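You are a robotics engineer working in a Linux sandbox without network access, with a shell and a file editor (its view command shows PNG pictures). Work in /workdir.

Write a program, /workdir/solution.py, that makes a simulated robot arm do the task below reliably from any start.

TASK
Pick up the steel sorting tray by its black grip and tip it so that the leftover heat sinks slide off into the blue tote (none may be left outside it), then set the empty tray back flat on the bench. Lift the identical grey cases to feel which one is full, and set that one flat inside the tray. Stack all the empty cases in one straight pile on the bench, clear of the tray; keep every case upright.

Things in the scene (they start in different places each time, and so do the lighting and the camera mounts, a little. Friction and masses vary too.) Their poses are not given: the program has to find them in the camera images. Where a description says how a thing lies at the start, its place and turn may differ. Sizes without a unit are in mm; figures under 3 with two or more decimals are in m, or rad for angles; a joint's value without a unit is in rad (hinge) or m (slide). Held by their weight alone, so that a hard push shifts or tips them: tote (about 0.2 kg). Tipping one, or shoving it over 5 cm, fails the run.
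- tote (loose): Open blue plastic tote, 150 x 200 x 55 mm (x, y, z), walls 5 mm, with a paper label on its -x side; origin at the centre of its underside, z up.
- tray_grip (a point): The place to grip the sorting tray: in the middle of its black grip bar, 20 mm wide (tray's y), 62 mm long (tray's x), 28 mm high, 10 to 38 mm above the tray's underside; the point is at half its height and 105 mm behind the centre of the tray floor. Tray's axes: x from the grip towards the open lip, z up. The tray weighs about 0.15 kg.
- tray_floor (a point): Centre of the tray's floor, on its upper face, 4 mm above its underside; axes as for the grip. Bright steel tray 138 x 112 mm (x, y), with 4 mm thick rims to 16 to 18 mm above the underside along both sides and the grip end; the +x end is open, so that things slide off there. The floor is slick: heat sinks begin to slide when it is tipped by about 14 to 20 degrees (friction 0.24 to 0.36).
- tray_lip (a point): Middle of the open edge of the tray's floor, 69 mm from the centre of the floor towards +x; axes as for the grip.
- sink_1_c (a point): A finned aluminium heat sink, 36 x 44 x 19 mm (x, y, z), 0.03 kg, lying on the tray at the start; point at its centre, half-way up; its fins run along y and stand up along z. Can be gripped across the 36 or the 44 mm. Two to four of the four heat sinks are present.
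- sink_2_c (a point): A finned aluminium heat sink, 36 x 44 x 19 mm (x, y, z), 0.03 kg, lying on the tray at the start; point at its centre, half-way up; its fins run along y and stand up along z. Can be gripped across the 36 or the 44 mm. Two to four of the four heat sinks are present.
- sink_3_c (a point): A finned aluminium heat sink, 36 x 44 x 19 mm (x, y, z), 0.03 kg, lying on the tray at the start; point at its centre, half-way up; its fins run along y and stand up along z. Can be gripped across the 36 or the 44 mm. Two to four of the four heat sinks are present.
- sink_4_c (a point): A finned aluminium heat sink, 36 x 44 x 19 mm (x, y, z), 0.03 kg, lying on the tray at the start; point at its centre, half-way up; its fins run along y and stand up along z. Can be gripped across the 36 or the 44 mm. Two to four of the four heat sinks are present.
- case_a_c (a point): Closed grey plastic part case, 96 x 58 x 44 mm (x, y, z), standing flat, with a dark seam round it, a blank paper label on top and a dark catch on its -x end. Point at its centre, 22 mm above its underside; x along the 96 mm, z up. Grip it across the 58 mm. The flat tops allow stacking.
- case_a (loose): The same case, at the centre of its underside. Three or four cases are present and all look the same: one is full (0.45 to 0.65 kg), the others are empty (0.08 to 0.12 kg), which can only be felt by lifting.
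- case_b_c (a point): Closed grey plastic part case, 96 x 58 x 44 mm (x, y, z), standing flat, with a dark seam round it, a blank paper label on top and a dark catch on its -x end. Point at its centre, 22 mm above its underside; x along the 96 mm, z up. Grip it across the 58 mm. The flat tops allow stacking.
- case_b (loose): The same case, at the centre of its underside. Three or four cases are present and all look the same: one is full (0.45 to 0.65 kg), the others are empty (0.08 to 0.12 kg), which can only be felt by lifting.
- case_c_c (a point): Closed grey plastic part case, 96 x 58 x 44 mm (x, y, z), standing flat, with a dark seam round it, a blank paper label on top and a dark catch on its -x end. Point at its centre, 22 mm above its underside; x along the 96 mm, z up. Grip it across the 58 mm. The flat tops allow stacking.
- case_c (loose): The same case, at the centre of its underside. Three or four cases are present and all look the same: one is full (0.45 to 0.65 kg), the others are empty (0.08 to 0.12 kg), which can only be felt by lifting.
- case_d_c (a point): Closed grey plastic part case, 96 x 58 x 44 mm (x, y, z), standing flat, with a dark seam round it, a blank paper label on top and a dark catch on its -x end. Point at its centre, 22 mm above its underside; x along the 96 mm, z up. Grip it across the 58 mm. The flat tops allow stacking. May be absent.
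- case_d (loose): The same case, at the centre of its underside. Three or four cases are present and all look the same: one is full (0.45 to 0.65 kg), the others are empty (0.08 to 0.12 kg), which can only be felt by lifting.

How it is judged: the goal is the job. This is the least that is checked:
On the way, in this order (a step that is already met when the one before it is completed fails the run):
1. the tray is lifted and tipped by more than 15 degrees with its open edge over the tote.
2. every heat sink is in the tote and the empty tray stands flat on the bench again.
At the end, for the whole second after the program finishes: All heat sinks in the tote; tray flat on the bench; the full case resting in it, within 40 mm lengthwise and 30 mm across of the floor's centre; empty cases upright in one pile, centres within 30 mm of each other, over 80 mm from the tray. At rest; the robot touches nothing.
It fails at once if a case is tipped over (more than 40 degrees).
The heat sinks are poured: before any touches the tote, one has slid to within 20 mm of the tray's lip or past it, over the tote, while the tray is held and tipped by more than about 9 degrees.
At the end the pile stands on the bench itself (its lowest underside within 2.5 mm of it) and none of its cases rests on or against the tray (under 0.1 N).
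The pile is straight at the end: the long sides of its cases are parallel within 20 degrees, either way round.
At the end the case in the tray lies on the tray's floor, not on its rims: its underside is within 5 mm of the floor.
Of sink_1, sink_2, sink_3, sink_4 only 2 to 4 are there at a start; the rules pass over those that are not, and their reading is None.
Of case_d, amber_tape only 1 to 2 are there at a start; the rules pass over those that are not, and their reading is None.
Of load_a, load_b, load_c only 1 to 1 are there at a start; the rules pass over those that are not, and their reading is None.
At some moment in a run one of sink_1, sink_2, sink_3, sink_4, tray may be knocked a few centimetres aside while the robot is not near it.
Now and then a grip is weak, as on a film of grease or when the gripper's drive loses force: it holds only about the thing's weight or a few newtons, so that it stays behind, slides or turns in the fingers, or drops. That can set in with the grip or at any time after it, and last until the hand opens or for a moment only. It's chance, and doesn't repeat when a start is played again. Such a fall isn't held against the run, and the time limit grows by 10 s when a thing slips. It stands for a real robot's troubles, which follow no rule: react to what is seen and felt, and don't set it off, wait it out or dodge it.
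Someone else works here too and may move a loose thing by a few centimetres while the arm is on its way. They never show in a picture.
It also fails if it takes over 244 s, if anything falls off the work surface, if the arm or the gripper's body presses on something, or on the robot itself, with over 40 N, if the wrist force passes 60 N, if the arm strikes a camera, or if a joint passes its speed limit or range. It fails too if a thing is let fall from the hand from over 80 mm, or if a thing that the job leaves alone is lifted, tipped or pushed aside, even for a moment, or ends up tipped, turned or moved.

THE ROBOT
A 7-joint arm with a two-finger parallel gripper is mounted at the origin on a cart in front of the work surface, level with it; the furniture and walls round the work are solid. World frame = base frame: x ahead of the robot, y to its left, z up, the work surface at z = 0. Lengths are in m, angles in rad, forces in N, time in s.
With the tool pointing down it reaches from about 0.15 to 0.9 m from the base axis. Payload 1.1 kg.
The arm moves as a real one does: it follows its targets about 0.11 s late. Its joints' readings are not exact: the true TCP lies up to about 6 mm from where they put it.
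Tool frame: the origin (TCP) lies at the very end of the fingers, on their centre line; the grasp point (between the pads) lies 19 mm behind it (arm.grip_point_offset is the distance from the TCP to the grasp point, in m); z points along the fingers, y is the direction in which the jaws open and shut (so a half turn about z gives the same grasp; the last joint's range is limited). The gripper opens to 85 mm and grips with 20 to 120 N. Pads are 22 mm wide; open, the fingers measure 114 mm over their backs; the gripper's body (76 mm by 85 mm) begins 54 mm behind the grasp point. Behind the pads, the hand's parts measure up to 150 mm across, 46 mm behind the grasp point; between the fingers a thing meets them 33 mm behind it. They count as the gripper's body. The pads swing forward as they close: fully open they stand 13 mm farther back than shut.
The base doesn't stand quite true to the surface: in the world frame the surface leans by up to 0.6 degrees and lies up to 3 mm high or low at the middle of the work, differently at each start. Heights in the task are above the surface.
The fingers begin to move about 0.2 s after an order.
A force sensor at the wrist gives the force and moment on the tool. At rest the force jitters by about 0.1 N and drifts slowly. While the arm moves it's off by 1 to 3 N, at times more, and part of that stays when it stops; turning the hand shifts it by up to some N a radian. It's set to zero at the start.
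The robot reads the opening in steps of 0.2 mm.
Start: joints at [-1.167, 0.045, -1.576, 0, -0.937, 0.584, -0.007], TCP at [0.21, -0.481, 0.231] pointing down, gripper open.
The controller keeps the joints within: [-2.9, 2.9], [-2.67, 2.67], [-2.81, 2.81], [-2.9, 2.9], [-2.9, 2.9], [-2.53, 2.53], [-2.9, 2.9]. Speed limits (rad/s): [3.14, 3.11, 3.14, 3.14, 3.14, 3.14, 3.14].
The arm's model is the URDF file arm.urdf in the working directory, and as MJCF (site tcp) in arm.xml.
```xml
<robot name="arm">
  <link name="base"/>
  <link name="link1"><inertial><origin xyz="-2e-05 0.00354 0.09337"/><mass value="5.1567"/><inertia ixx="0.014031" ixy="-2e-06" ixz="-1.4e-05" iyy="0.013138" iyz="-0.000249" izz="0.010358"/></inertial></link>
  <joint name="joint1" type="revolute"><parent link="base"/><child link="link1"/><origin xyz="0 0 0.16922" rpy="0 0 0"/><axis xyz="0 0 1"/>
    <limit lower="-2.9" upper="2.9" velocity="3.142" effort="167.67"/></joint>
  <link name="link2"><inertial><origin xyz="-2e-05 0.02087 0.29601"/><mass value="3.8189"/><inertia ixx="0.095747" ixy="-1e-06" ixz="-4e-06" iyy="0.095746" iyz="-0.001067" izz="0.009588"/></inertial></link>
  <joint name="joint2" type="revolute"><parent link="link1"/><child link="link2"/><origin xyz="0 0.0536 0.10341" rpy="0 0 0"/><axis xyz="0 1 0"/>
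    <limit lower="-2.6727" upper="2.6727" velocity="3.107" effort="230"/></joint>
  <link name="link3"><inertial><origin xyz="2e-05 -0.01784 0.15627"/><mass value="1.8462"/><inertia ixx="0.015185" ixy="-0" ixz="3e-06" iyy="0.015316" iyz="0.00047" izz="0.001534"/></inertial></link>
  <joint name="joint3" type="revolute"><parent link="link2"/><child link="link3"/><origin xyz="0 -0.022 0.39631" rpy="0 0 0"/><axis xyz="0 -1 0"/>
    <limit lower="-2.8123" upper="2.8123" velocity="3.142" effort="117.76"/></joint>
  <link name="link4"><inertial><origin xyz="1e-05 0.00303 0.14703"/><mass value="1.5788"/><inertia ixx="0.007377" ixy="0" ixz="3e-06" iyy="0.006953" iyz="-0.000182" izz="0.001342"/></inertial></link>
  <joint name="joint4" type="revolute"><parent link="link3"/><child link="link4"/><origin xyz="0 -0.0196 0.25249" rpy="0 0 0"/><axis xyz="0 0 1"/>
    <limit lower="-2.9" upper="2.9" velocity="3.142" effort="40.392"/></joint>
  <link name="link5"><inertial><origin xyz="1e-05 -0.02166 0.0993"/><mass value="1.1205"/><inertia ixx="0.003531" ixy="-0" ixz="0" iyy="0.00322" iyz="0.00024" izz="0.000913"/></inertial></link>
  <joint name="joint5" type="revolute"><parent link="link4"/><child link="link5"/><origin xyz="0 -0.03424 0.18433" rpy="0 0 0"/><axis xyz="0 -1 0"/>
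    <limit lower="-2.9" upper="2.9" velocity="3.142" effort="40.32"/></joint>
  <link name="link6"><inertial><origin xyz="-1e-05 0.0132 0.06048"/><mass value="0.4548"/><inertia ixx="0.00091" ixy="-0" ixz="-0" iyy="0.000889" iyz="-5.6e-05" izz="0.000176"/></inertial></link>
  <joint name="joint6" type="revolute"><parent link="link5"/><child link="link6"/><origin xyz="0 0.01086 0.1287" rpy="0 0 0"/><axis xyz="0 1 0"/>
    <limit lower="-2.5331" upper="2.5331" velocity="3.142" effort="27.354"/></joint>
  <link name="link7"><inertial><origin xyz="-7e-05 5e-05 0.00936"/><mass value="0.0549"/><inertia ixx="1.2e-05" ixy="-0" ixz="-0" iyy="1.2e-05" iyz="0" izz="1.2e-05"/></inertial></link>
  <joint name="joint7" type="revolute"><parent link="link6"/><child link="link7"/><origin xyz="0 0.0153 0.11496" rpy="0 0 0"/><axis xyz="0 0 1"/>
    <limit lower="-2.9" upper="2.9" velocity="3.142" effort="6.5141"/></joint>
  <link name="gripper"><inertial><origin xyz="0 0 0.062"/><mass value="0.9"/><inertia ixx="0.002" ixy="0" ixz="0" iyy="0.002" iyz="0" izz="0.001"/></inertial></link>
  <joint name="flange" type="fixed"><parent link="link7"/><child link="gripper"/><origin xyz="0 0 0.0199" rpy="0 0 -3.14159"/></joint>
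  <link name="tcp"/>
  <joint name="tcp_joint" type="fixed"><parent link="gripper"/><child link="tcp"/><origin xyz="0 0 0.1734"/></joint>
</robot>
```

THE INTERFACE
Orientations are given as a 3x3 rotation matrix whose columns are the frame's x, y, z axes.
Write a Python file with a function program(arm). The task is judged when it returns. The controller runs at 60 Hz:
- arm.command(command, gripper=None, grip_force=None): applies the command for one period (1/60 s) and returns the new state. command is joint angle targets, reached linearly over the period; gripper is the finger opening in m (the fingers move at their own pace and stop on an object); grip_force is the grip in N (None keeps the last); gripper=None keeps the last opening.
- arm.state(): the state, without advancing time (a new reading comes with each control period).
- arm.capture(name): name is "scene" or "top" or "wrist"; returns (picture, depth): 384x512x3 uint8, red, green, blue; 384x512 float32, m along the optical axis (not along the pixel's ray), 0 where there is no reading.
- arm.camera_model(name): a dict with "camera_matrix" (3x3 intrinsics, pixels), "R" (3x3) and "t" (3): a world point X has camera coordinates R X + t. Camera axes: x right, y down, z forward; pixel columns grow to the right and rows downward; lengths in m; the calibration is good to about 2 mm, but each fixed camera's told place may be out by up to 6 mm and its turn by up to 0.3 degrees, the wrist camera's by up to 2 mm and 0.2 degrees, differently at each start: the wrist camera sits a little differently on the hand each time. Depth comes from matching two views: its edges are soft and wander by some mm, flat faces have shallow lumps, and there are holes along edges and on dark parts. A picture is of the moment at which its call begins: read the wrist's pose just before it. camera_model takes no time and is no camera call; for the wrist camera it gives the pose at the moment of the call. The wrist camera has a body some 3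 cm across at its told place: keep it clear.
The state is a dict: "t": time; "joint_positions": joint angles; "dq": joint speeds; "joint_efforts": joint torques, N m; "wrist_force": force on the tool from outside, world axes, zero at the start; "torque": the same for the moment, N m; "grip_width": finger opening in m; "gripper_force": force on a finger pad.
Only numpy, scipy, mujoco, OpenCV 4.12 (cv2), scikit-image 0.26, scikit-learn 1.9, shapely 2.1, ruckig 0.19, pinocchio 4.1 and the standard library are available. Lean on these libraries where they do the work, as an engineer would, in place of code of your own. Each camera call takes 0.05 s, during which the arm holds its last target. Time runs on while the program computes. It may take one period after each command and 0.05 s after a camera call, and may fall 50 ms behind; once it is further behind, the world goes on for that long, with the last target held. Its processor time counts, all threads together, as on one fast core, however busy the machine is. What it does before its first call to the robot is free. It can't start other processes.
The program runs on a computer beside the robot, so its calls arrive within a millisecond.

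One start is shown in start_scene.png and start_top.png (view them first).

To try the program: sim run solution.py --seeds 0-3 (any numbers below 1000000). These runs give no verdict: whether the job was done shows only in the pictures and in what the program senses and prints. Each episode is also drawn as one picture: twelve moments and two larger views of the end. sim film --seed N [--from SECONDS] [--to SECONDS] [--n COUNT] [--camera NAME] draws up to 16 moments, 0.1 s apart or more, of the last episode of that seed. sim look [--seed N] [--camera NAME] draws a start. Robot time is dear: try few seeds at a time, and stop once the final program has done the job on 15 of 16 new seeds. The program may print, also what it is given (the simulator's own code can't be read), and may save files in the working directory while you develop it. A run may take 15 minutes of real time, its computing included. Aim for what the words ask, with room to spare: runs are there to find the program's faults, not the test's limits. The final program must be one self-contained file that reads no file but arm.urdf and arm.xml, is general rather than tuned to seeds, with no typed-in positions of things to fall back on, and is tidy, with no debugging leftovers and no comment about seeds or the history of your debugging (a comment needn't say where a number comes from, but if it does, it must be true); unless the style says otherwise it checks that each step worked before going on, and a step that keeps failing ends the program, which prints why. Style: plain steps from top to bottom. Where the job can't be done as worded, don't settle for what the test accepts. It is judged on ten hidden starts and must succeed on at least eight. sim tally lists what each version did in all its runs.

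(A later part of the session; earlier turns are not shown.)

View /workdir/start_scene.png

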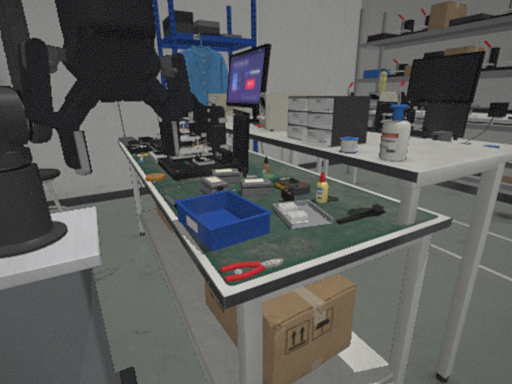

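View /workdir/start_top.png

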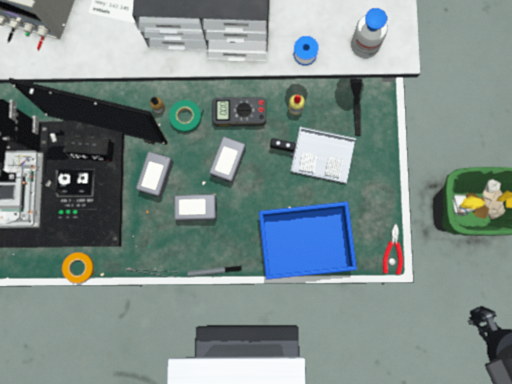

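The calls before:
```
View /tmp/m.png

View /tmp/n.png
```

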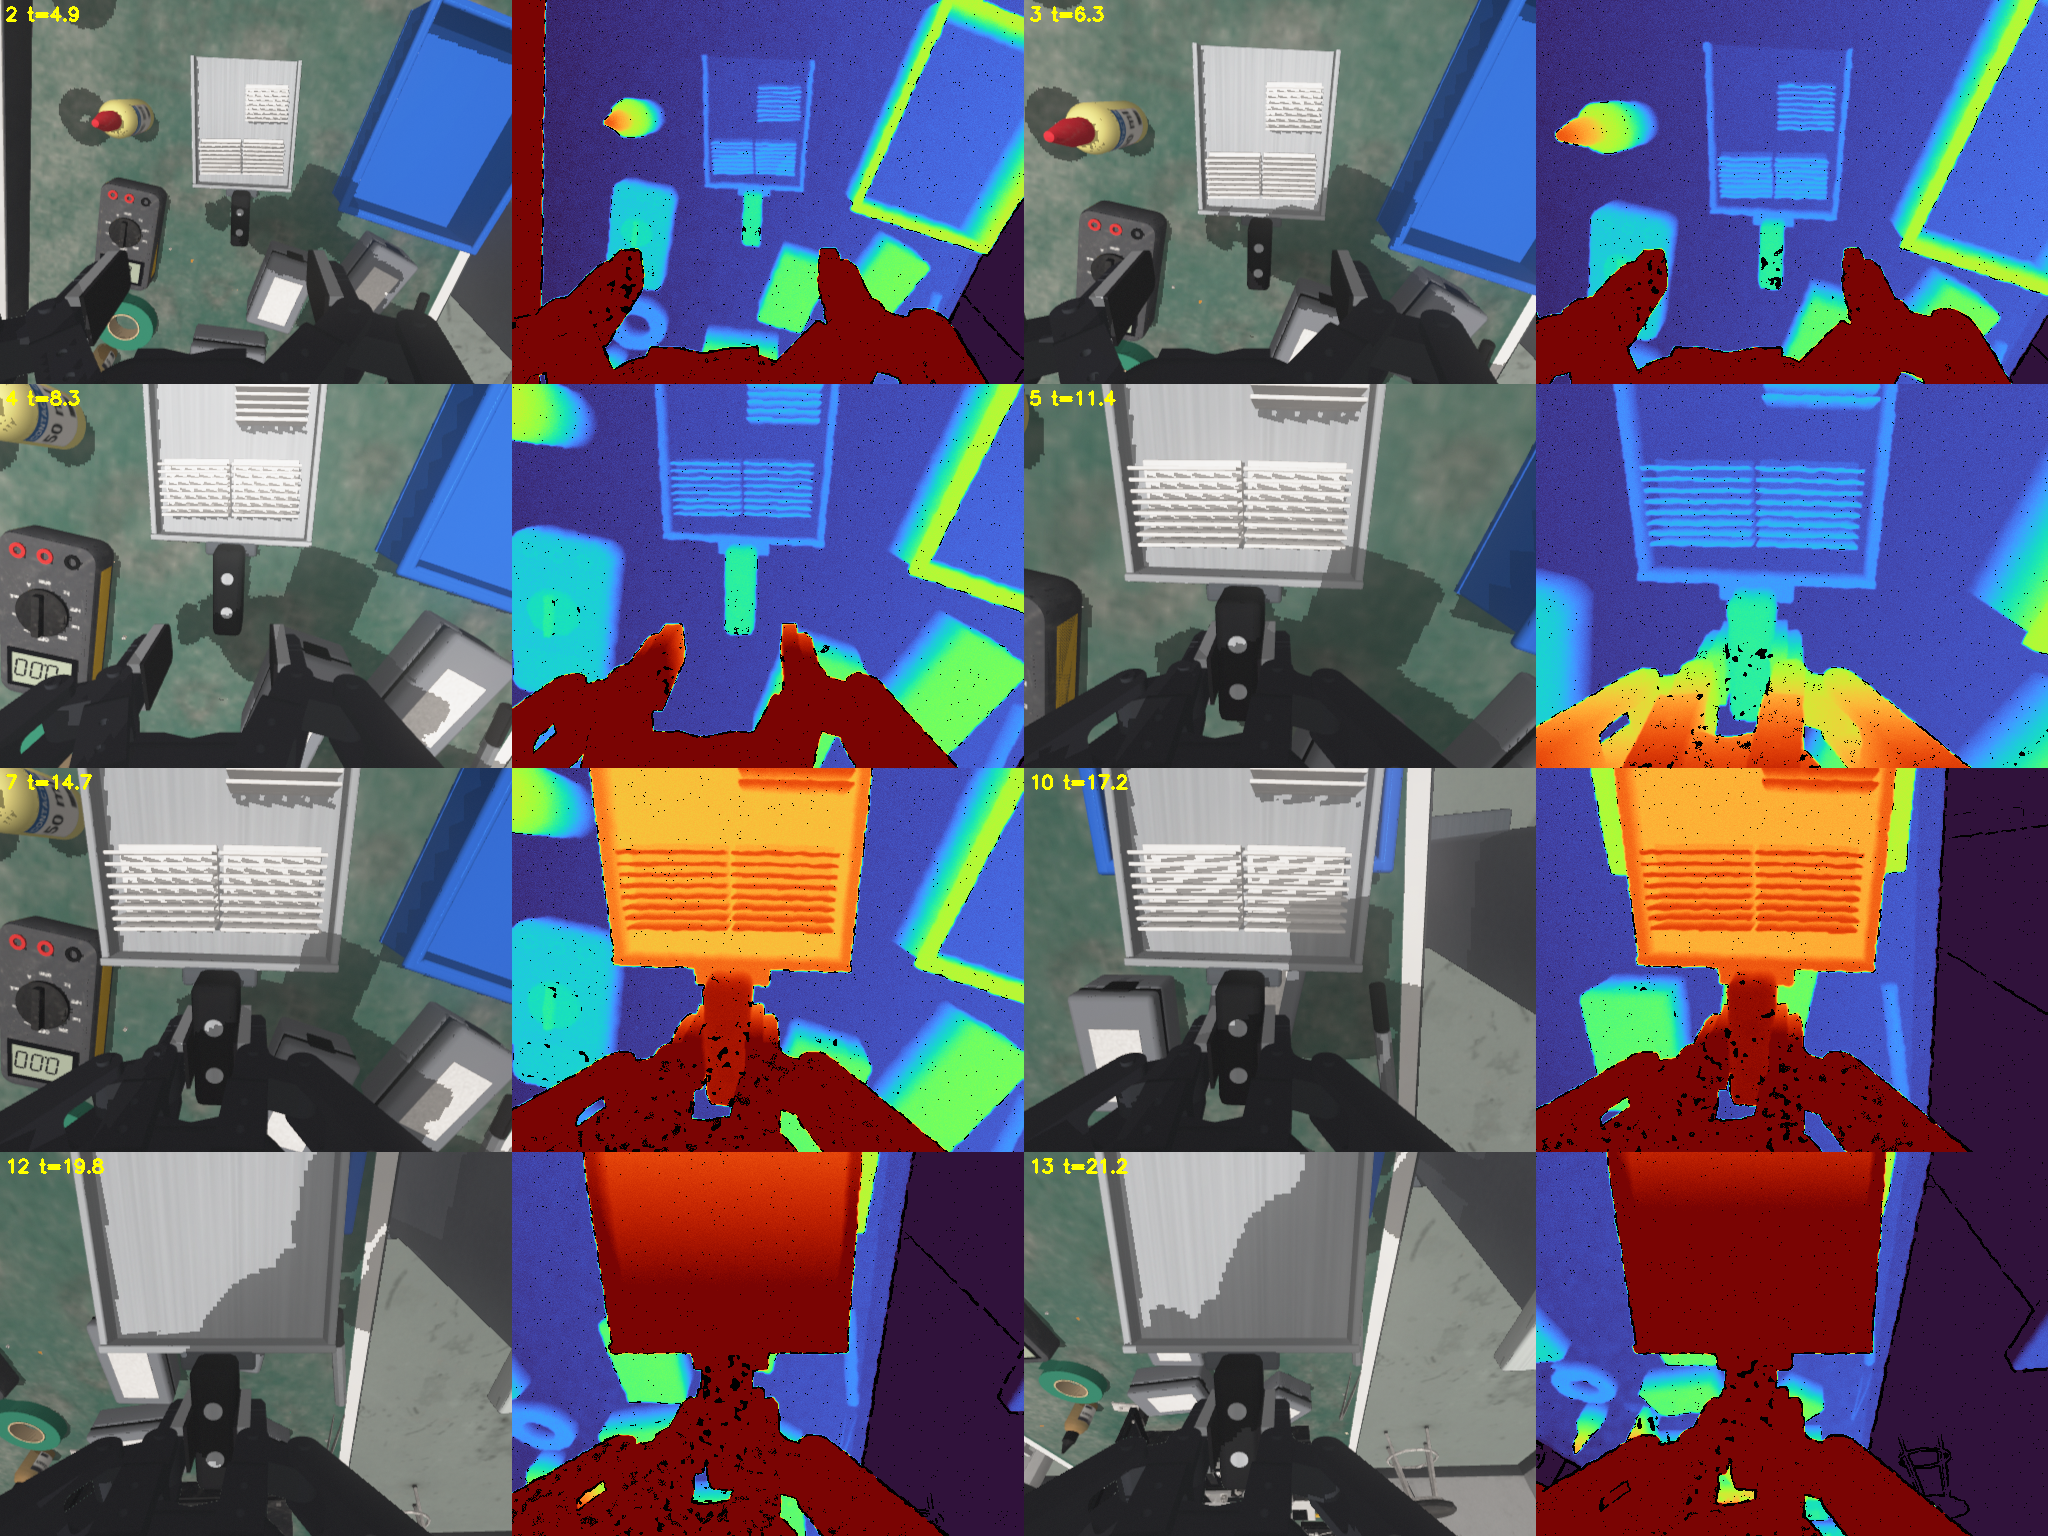

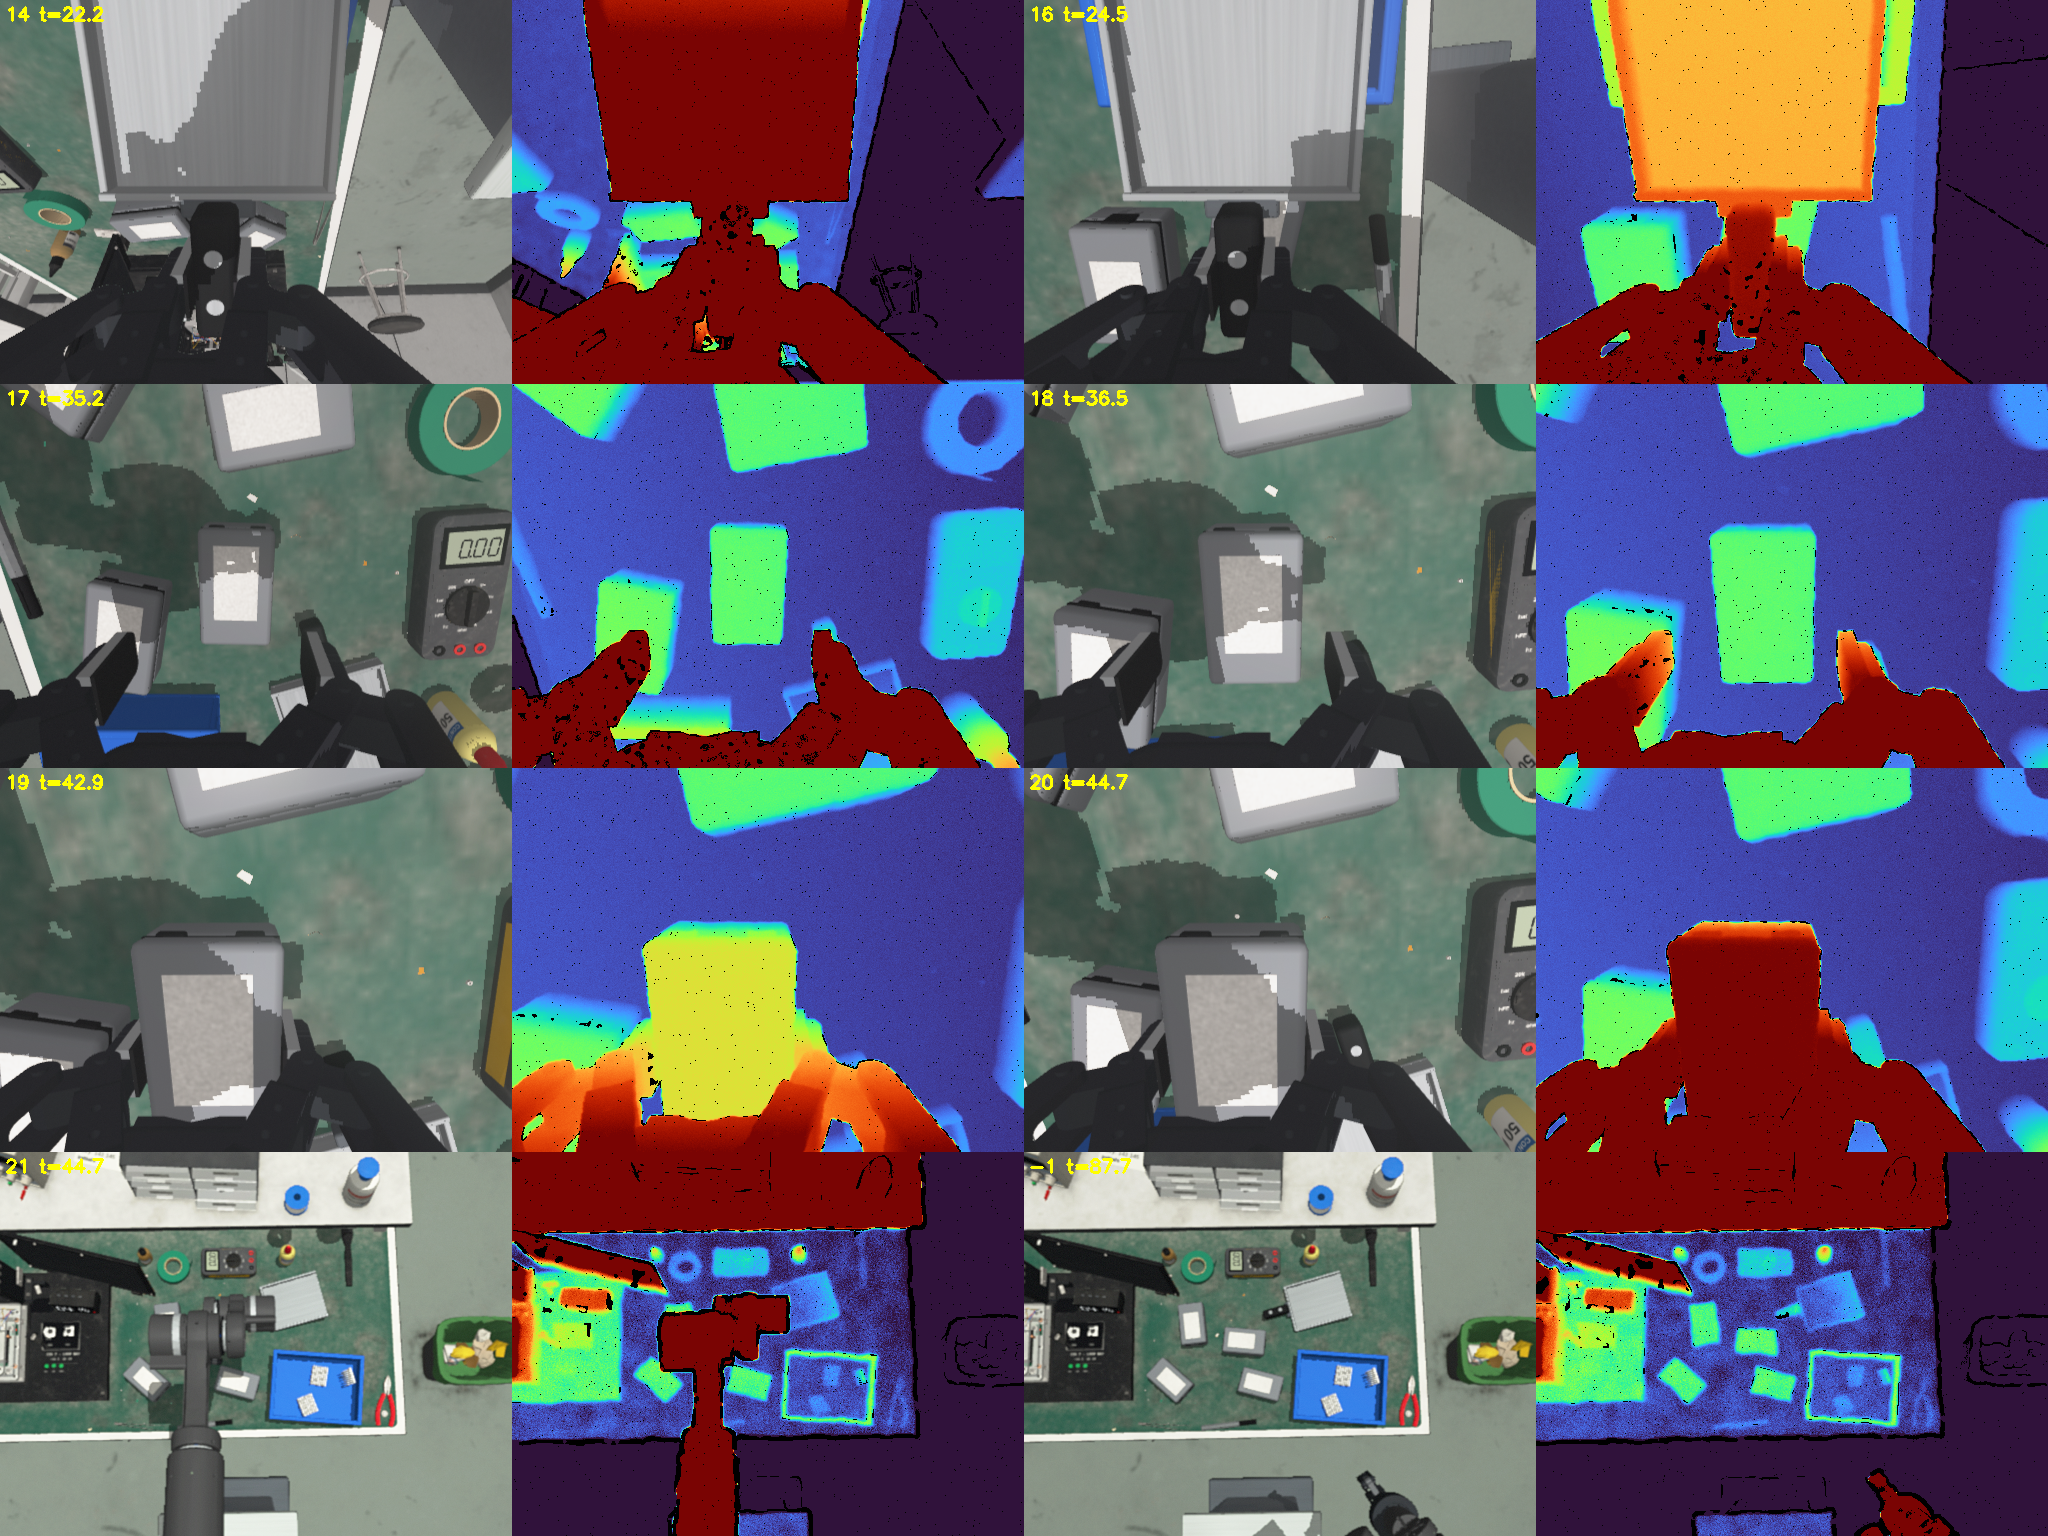

